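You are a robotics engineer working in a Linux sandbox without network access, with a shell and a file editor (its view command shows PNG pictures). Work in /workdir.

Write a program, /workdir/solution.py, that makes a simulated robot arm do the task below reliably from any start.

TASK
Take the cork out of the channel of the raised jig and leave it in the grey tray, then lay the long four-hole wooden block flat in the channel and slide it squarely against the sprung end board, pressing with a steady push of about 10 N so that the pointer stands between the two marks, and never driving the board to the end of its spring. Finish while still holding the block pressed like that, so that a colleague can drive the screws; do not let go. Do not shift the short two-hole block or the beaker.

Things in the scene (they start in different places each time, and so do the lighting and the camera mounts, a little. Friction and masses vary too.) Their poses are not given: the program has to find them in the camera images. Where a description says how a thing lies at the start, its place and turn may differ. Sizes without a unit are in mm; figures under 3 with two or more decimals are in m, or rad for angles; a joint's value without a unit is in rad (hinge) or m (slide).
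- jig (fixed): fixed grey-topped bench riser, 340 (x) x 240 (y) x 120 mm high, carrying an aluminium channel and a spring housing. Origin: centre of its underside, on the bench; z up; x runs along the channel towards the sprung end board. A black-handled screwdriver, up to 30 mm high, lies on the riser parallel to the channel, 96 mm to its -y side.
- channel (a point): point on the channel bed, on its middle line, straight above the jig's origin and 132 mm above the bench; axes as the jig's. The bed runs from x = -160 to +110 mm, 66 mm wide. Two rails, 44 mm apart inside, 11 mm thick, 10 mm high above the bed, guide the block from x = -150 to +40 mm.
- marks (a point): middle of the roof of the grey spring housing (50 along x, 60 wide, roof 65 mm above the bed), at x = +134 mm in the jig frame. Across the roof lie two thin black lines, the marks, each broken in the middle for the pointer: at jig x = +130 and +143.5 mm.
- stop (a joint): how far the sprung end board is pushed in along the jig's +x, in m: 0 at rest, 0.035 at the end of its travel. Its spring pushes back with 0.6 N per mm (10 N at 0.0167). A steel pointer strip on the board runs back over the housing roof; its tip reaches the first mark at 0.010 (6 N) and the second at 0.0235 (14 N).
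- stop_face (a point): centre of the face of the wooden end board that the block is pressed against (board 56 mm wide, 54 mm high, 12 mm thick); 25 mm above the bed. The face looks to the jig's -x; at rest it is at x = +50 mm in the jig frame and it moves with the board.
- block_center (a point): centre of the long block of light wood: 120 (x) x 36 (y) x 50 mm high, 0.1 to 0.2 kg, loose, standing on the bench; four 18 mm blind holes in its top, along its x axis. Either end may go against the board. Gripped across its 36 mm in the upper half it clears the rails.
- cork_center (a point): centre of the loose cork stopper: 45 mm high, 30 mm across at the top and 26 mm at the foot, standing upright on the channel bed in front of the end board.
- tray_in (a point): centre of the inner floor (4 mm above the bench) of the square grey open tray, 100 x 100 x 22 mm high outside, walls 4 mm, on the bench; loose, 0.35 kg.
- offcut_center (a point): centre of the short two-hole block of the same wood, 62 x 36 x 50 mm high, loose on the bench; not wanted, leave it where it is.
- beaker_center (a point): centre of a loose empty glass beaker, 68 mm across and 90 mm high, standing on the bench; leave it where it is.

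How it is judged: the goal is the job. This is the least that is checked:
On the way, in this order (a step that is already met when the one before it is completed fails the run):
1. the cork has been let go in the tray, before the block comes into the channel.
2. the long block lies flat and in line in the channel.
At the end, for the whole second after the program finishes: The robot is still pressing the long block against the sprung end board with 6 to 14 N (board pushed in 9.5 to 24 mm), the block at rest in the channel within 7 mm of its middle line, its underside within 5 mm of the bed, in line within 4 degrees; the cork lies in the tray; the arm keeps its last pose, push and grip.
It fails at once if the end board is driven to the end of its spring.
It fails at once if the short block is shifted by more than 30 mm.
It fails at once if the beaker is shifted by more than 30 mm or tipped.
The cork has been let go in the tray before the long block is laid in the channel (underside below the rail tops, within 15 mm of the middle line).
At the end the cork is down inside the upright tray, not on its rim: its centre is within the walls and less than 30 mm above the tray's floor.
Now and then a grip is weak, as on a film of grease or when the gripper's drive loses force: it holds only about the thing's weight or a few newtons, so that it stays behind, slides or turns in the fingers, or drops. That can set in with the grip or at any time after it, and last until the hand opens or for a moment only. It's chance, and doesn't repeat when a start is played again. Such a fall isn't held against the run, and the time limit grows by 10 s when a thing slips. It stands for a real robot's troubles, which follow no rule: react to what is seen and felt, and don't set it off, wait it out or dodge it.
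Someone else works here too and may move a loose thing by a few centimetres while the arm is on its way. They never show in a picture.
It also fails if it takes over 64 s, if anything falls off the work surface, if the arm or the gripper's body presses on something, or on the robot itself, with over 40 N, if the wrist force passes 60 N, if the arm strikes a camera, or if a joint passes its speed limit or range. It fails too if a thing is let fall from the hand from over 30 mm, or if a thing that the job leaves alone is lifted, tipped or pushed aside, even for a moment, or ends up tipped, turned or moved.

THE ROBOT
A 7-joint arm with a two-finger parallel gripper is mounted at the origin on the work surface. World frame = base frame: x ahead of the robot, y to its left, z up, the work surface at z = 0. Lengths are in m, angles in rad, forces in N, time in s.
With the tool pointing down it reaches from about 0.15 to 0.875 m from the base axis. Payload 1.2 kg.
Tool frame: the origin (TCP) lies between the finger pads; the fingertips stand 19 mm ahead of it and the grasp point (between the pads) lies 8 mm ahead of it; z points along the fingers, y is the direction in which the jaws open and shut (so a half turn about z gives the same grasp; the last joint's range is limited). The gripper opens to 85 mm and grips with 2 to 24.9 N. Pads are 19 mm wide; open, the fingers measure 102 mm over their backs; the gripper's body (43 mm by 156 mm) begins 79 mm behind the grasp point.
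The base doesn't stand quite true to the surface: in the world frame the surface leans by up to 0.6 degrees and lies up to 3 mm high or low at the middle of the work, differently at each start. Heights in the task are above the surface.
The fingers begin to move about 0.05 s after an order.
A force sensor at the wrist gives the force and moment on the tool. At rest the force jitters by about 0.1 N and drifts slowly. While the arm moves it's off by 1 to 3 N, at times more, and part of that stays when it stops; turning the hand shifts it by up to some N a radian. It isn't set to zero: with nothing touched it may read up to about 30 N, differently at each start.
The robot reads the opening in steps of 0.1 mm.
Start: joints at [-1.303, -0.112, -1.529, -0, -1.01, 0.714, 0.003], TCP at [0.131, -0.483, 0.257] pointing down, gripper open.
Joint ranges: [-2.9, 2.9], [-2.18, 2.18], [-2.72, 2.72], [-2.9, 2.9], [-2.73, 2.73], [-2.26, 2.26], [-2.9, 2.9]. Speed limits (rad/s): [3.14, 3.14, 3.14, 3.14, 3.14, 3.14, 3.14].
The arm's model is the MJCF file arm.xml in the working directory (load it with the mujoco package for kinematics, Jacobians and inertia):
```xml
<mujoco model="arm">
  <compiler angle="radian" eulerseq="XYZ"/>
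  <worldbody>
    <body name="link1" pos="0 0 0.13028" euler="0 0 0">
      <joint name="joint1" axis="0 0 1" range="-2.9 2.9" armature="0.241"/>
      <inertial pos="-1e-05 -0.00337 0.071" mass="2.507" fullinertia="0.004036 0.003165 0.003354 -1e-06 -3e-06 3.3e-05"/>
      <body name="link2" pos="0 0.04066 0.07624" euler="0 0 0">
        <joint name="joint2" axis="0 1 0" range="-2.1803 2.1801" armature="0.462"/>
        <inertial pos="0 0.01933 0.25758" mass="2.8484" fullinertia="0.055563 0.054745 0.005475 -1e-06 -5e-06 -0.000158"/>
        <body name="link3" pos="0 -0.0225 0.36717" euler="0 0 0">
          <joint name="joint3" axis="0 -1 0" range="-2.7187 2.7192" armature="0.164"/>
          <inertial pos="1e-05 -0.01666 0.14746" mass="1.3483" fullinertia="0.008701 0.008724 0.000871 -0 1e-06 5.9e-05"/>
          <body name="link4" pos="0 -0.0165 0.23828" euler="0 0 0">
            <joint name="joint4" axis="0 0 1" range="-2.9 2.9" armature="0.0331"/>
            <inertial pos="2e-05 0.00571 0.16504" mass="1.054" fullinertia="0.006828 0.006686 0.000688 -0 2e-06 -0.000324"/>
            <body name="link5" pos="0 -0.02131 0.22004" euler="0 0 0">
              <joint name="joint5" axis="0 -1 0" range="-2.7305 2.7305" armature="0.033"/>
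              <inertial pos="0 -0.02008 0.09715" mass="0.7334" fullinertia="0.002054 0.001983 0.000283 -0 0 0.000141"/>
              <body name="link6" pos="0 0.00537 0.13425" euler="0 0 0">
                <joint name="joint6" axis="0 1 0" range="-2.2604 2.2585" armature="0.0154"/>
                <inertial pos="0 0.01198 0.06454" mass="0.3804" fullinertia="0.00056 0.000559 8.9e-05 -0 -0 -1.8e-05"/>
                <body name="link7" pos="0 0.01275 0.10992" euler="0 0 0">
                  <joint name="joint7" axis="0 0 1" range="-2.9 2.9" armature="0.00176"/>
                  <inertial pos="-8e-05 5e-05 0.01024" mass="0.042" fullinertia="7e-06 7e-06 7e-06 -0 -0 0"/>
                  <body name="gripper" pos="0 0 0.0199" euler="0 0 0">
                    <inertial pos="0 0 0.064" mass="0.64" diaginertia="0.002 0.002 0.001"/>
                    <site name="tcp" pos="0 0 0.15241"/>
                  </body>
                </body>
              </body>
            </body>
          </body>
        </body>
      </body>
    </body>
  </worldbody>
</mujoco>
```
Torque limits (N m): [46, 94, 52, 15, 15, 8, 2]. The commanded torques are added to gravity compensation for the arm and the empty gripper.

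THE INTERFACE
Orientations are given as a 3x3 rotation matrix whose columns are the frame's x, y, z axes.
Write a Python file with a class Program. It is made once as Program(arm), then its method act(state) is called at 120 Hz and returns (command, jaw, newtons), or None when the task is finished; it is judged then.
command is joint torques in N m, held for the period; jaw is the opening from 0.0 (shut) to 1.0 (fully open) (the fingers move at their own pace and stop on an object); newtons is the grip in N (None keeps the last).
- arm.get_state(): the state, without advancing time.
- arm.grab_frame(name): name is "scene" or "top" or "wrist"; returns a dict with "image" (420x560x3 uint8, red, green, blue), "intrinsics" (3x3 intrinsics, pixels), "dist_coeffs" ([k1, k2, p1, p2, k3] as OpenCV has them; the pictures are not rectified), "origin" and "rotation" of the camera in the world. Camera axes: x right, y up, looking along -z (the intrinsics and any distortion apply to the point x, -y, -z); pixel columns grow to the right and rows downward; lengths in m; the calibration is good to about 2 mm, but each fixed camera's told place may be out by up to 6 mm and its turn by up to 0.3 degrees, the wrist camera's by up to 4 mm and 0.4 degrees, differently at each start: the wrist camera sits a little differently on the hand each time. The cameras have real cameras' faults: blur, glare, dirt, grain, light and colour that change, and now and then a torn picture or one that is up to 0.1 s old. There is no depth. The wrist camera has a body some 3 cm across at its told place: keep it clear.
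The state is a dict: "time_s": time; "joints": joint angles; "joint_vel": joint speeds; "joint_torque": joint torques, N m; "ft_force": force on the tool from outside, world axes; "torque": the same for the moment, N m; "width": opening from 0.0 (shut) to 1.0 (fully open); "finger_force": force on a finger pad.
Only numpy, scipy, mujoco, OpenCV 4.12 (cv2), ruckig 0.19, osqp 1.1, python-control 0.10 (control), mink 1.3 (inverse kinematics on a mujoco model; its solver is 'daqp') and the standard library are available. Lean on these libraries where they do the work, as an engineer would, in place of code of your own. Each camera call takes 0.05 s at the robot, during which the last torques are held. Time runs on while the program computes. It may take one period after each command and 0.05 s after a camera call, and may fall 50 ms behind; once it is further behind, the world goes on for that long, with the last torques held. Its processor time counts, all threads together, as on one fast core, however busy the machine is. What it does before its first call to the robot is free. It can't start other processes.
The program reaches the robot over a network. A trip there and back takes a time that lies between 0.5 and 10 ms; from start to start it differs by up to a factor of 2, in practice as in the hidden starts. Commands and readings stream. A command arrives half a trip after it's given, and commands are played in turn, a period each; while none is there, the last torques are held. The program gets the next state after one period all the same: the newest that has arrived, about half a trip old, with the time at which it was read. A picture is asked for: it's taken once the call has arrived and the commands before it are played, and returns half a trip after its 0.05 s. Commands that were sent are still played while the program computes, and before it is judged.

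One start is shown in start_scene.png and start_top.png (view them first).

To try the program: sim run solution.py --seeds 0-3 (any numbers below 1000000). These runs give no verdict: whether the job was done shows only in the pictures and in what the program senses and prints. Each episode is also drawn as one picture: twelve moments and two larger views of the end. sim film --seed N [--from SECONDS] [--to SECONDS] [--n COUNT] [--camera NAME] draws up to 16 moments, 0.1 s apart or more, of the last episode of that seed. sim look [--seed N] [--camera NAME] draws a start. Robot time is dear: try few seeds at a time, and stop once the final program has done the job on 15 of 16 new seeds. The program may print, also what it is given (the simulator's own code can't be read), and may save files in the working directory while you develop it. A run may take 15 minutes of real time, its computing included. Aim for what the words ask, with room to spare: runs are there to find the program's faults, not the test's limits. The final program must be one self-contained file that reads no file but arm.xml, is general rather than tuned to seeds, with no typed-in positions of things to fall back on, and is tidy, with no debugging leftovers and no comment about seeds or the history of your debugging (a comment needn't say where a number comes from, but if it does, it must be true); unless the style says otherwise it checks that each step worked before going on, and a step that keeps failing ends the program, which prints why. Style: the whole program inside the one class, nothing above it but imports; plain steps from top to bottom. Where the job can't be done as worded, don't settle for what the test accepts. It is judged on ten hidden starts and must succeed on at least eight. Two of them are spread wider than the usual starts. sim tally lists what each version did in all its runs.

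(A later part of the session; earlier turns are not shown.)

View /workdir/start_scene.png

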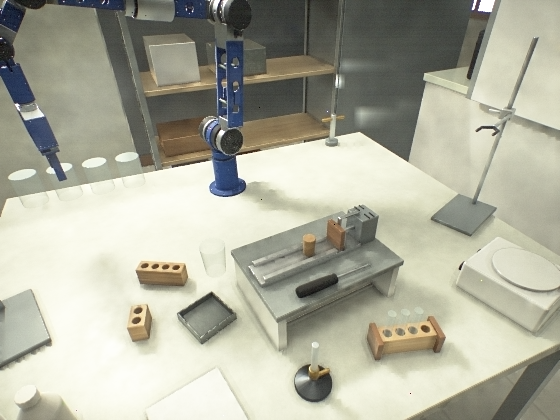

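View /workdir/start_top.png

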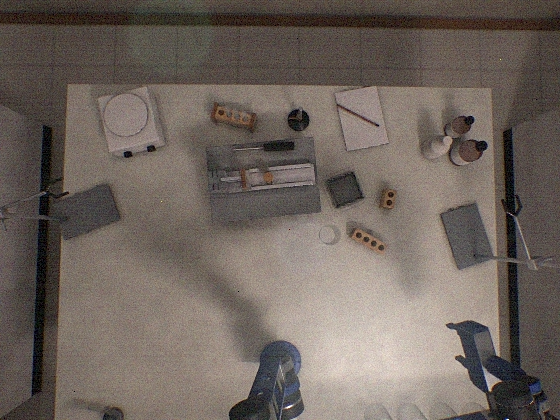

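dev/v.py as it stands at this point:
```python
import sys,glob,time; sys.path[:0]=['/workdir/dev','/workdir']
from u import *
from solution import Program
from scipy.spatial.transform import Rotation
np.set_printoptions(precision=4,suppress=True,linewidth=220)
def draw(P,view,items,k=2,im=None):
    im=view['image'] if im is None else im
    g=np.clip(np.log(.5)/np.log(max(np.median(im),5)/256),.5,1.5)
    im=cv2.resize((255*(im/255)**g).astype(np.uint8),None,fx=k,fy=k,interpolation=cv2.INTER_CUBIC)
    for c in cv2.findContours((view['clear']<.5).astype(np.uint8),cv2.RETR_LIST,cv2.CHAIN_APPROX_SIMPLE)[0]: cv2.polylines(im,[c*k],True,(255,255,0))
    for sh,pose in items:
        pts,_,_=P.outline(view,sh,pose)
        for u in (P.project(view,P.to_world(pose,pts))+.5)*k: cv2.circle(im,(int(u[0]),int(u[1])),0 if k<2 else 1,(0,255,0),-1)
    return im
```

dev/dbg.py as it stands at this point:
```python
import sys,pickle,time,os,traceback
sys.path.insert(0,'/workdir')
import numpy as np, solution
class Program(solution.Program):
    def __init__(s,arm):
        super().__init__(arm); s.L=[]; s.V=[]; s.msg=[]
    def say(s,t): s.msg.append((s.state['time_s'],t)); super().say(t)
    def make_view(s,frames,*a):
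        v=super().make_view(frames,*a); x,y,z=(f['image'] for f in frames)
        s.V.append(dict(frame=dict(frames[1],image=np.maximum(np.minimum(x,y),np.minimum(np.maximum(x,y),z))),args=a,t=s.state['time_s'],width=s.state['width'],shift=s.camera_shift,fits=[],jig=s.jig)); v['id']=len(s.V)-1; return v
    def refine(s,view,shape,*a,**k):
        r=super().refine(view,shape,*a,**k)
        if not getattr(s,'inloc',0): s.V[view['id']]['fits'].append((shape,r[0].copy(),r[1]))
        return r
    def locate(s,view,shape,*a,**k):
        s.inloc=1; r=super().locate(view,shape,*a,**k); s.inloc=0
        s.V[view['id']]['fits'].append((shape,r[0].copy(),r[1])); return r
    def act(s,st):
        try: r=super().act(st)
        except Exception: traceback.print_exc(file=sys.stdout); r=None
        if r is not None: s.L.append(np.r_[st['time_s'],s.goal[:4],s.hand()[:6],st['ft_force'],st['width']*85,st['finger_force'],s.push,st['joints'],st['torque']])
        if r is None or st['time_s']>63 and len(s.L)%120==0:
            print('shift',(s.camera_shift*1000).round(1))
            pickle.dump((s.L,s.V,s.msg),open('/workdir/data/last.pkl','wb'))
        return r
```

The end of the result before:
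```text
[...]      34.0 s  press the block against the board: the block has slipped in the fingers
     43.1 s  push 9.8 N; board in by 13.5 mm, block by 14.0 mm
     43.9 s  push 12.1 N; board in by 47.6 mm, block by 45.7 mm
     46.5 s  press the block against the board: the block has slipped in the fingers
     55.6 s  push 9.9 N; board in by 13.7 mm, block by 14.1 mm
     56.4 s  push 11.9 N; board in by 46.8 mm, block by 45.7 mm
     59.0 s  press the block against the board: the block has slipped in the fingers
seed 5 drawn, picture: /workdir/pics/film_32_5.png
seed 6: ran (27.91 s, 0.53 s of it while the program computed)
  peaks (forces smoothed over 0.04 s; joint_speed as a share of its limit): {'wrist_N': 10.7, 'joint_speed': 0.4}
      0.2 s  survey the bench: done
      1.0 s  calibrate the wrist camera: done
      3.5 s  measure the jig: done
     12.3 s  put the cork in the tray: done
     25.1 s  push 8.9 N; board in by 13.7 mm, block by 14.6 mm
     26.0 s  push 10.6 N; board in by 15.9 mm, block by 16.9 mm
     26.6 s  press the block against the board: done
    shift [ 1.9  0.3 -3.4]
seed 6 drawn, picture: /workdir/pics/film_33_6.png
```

```bash
cd /workdir; cat > dev/t5.py <<'E'
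from v import *
P=Program(None);ims=[]
for sd in sys.argv[1:]:
  L,V,msg=pickle.load(open(f'data/r_{sd}.pkl','rb'));n=0
  for i,d in enumerate(V):
    if abs(d['width']*85-36)>3 or n>=7: continue
    n+=1
    P.state={'width':d['width']};P.camera_shift=d['shift'];v=P.make_view([d['frame']]*3,*d['args']);h=v['hand']
    _,q,c=d['fits'][0]
    print(sd,i,(P.to_local(h,P.to_world(q,[0,0,.035]))*1000).round(1),np.degrees(q[3:5]-h[3:5]).round(1),round(c,2),'jig',(P.to_local(d['jig'],q[:3])*1000).round(1),'hand',(P.to_local(d['jig'],h[:3])*1000).round(1))
    ims.append(draw(P,v,[(s,p) for s,p,c in d['fits']],2)[0:840,400:740])
sheet(ims,7,'dev/a.png')
E
python dev/t5.py 0 2 5
```

View /workdir/dev/a.png

```text
0 8 [ 8.2  1.3 -5.7] [ 0.3 -1.1] 0.45 jig [-440.5 -190.6   12.7] hand [-442.5 -181.9   53.4]
0 11 [ 8.2  1.2 -5.8] [ 0.3 -1.1] 0.46 jig [-440.3 -190.5   12.5] hand [-442.2 -181.8   53.3]
0 14 [ 1.  -0.2 -0.3] [-0.2 -0.4] 0.7 jig [-442.3 -182.6   17.6] hand [-442.2 -181.3   52.9]
0 15 [ 0.9 -0.3 -0.8] [ 0.2 -0.5] 0.53 jig [-25.3   0.  162.1] hand [-26.6   0.3 197.9]
0 16 [ 0.8  0.4 -0.5] [ 0.1 -0.7] 0.53 jig [-24.4  -0.2 135.3] hand [-25.7  -0.5 170.8]
0 17 [28.3 -0.7 -1.6] [-0.   0.3] 0.44 jig [  2.6  -0.4 134.2] hand [-25.7   0.3 170.8]
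0 20 [27.1 -0.4 -0.7] [-0.3  0.8] 0.45 jig [  2.2  -0.6 133.2] hand [-24.5  -0.3 168.9]
2 9 [11.3  0.8 -2.6] [ 0.4 -0.1] 0.36 jig [-471.5 -173.4   15.1] hand [-478.2 -164.2   52.7]
2 12 [-0.8 -0.1 -1. ] [ 0.  -0.2] 0.69 jig [-478.4 -163.7   16.4] hand [-478.  -164.3   52.5]
2 13 [-0.1 -0.2 -0.3] [ 0.1 -1. ] 0.65 jig [-24.2   0.4 163.6] hand [-24.7   0.5 198.9]
2 14 [ 3.3 -0.8  3.1] [ 0.  -1.7] 0.64 jig [-21.3   0.8 139.5] hand [-25.6   1.5 171.3]
2 15 [ 2.3 -0.3  2.9] [ 0.  -2.2] 0.64 jig [-20.8  -0.3 149.1] hand [-24.5  -0.  181.2]
2 16 [3.2 0.1 4.3] [-0.  -2.5] 0.64 jig [-24.    3.7 140.5] hand [-28.7   3.7 171.1]
2 17 [ 4.3 -0.2  5.9] [ 0.2 -2.8] 0.62 jig [-21.5   3.2 151.9] hand [-27.5   3.4 180.9]
Traceback (most recent call last):
  File "/workdir/dev/t5.py", line 4, in <module>
    L,V,msg=pickle.load(open(f'data/r_{sd}.pkl','rb'));n=0
                        ~~~~^^^^^^^^^^^^^^^^^^^^^^^^^
FileNotFoundError: [Errno 2] No such file or directory: 'data/r_5.pkl'
```

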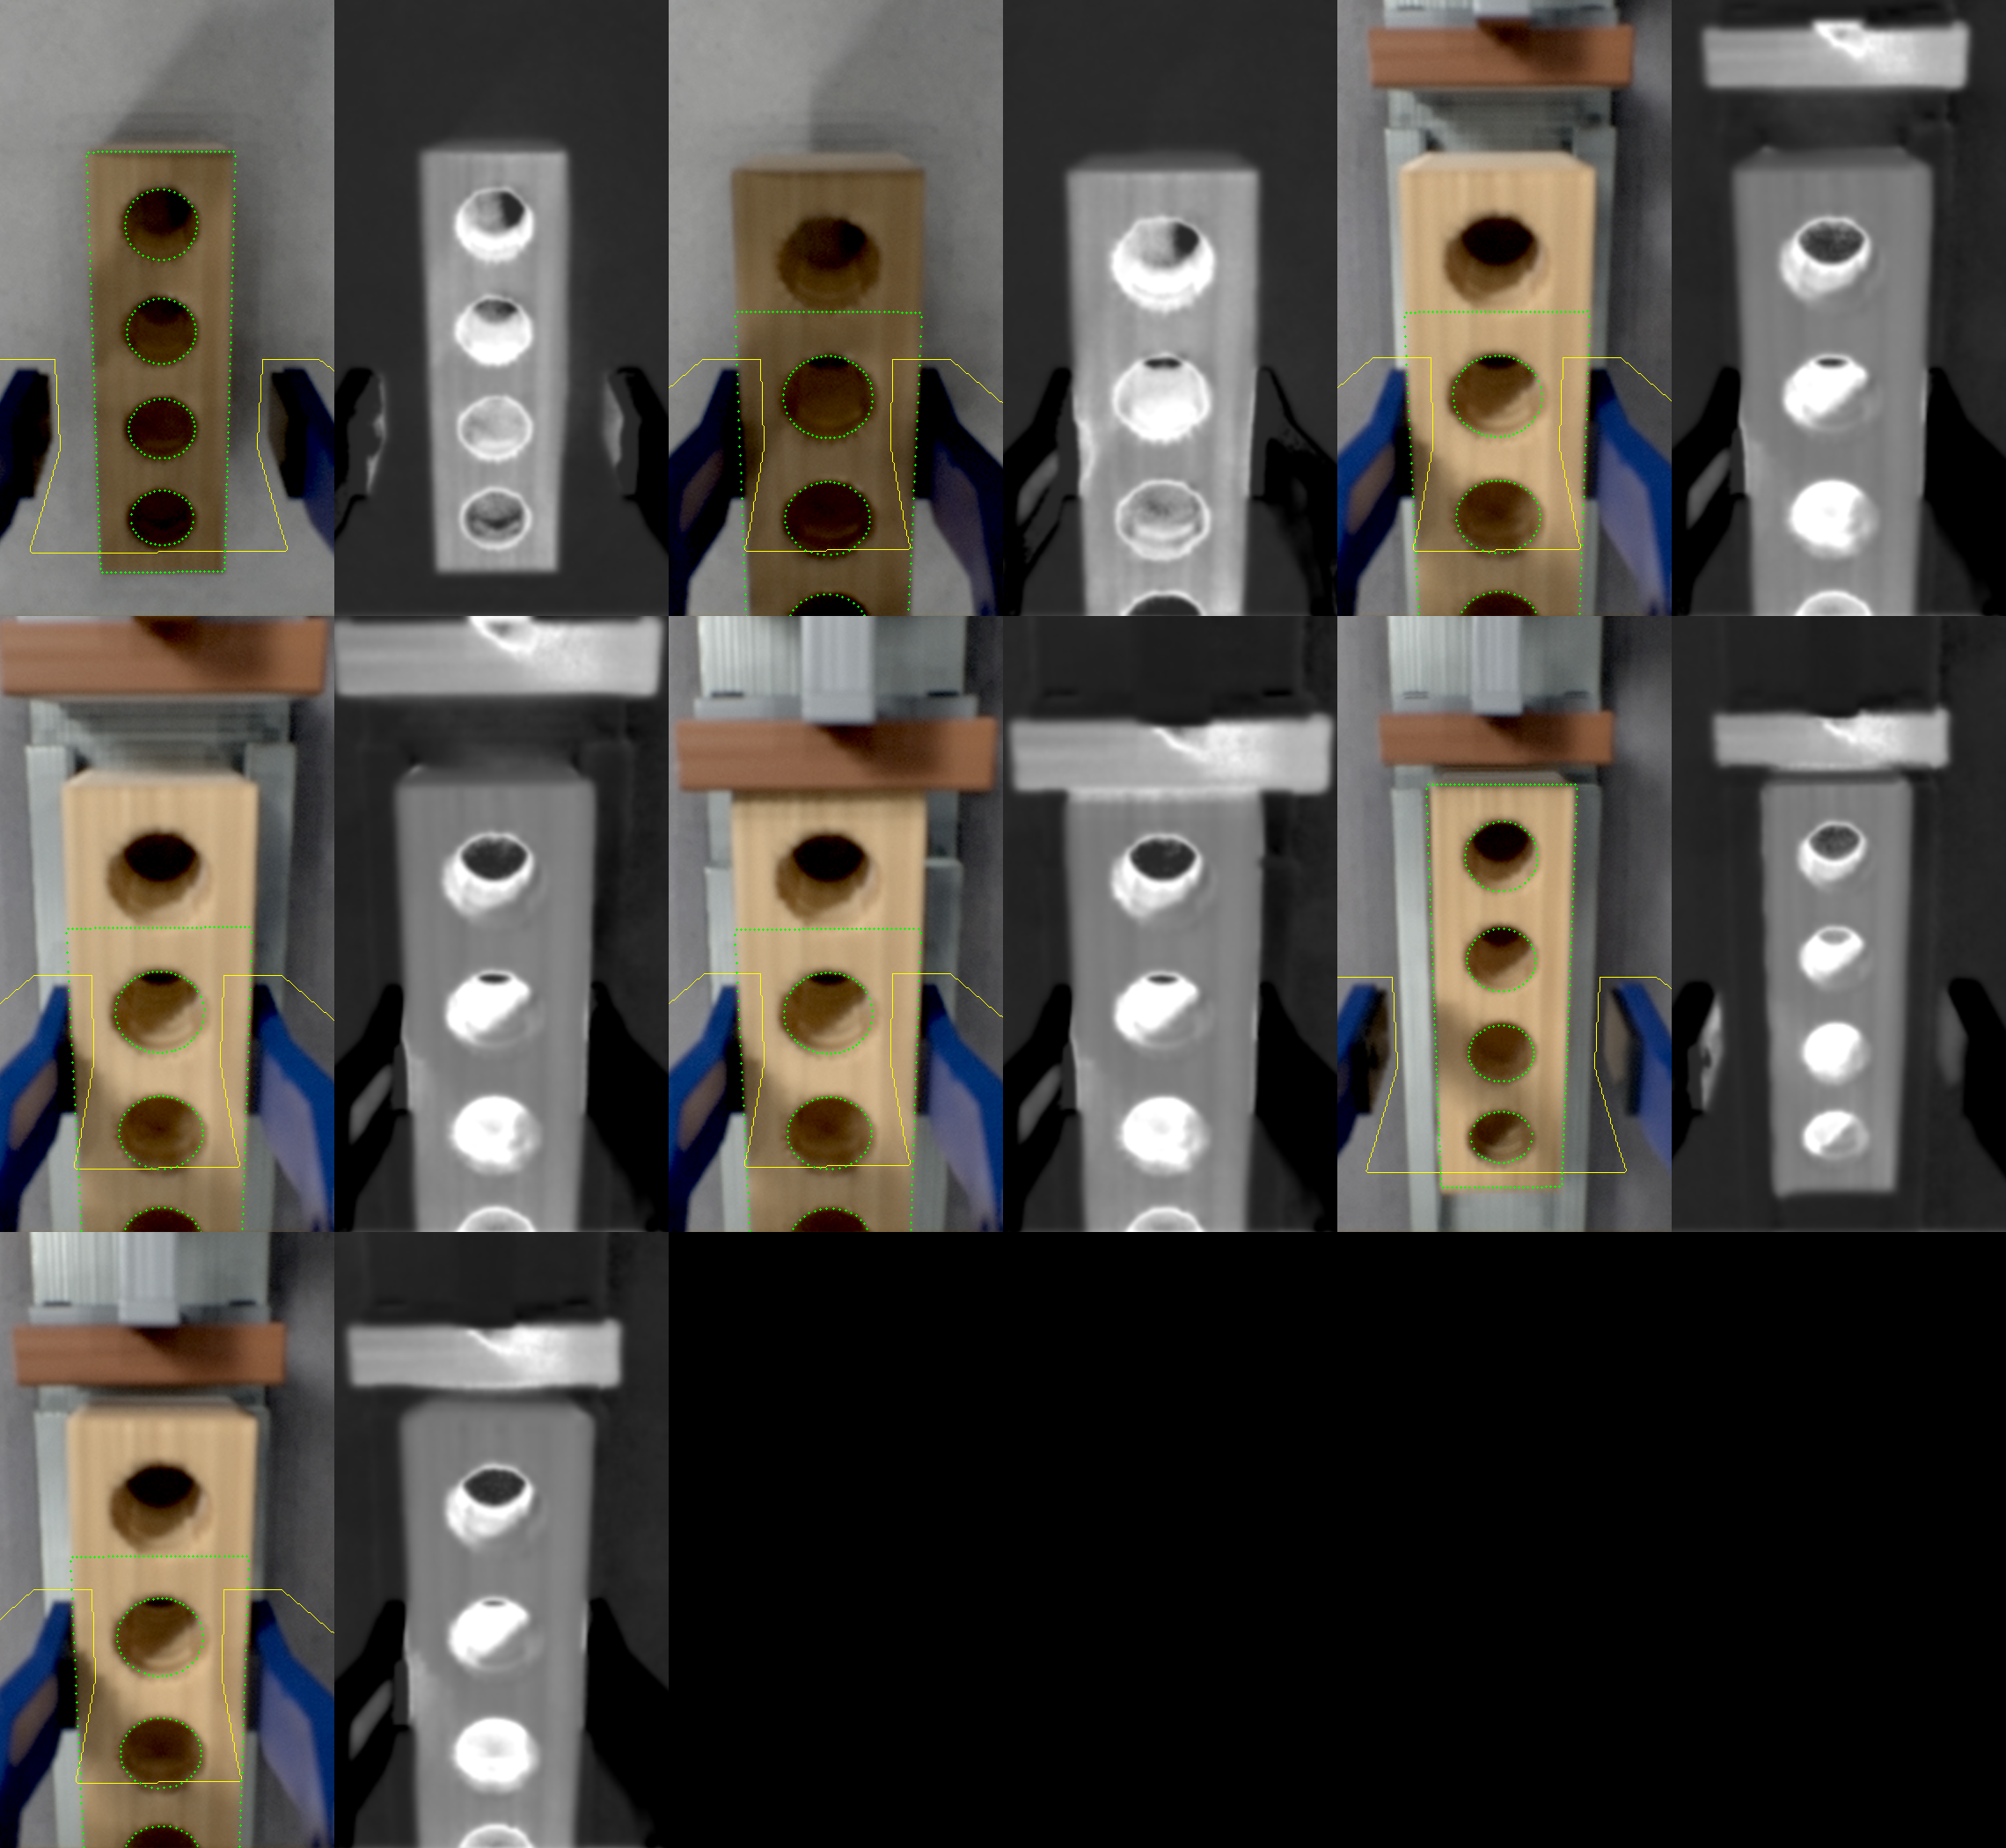

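```bash
cd /workdir; python dev/t5.py 0 2 >/dev/null; sed -i "s/st\['time_s'\]>63 and len(s.L)%120==0/st['time_s']>60 and len(s.L)%240==0/" dev/dbg.py; python - <<'E'
import pickle,numpy as np
np.set_printoptions(precision=1,suppress=True,linewidth=200)
L,V,m=pickle.load(open('data/r_2.pkl','rb'));L=np.array(L)
for r in L[(L[:,0]>V[13]['t']+.9)&(L[:,0]<V[14]['t'])][::4]: print(round(r[0],2),r[3]*1000,r[7]*1000,r[11:14],r[14:16],r[-3:]*10)
E
```

View /workdir/dev/a.png

```text
27.92 176.94056734148347 177.4114982334801 [ -2.4  -2.7 -19.8] [36.  24.9] [-0.7 -2.6  0.5]
27.96 175.94056734148347 176.3871385569425 [ -2.1  -2.6 -19.7] [36.  24.9] [-0.5 -2.8  0.3]
27.99 174.94056734148347 175.38255234003216 [ -2.   -2.7 -19.3] [36.  24.9] [-0.8 -2.7  0.6]
28.02 173.94056734148347 174.3813583266123 [ -2.3  -3.2 -19.2] [36.  24.9] [-0.7 -2.8  0.4]
28.06 172.94056734148347 173.3629005875858 [ -2.6  -3.6 -19.5] [36.  24.9] [-0.7 -2.8  0.6]
28.09 171.94056734148347 172.35642341822037 [ -2.6  -2.9 -19.1] [36.  24.9] [-0.6 -2.7  0.4]
28.12 170.94056734148347 171.36740574270166 [ -2.7  -3.1 -19.1] [36.  24.9] [-0.7 -2.6  0.7]
28.16 169.94056734148347 170.3573919737727 [ -2.9  -3.5 -19.7] [36.  24.9] [-0.6 -2.8  0.5]
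28.19 168.94056734148347 169.3538494881894 [ -2.6  -3.  -19.2] [36.  24.9] [-0.5 -2.6  0.6]
28.22 167.94056734148347 168.3464897213703 [ -1.6  -3.4 -18.7] [36.  24.9] [-0.6 -2.7  0.5]
28.26 166.94056734148347 167.34201932157873 [ -1.9  -3.2 -19.3] [36.  24.9] [-0.6 -2.9  0.5]
28.29 165.94056734148347 166.45266939841053 [ -3.2  -4.  -11. ] [36.  24.8] [ 0.  -3.8  0.5]
28.32 164.94056734148347 166.47736495765207 [ -2.9  -3.9 -15.1] [36.  24.9] [ 0.  -3.   0.7]
28.36 163.94056734148347 166.4381243070118 [ -3.2  -3.5 -12.5] [36.  24.9] [ 0.2 -3.   0.7]
28.39 163.42098936892182 166.43981066014706 [ -3.4  -3.4 -12.6] [36.  24.9] [ 0.  -2.1  0.6]
28.42 166.94695719584834 167.66203252788097 [  1.2  -2.1 -28. ] [36.  24.9] [ 0.8 -7.7  0.5]
28.46 166.94695719584834 168.6096066868774 [ -1.4  -3.6 -16.3] [36.  24.9] [-1.7 -2.5  0.5]
28.49 166.94695719584834 167.30176747328008 [ -1.5   0.3 -21.3] [36.  24.9] [ 1.6 -3.5  0.5]
28.52 166.94695719584834 167.6039877491893 [ -1.4  -3.1 -19.6] [36.  24.9] [-1.4 -3.1  0.5]
28.56 166.94695719584834 167.6757446186649 [ -2.   -3.4 -19.1] [36.  24.9] [-0.9 -2.9  0.4]
28.59 166.94695719584834 167.2420949317978 [ -2.4  -2.5 -20.9] [36.  24.9] [-0.1 -2.6  0.6]
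28.62 166.94695719584834 167.62340549970764 [ -1.8  -3.4 -19.3] [36.  24.9] [-1.1 -2.8  0.3]
```

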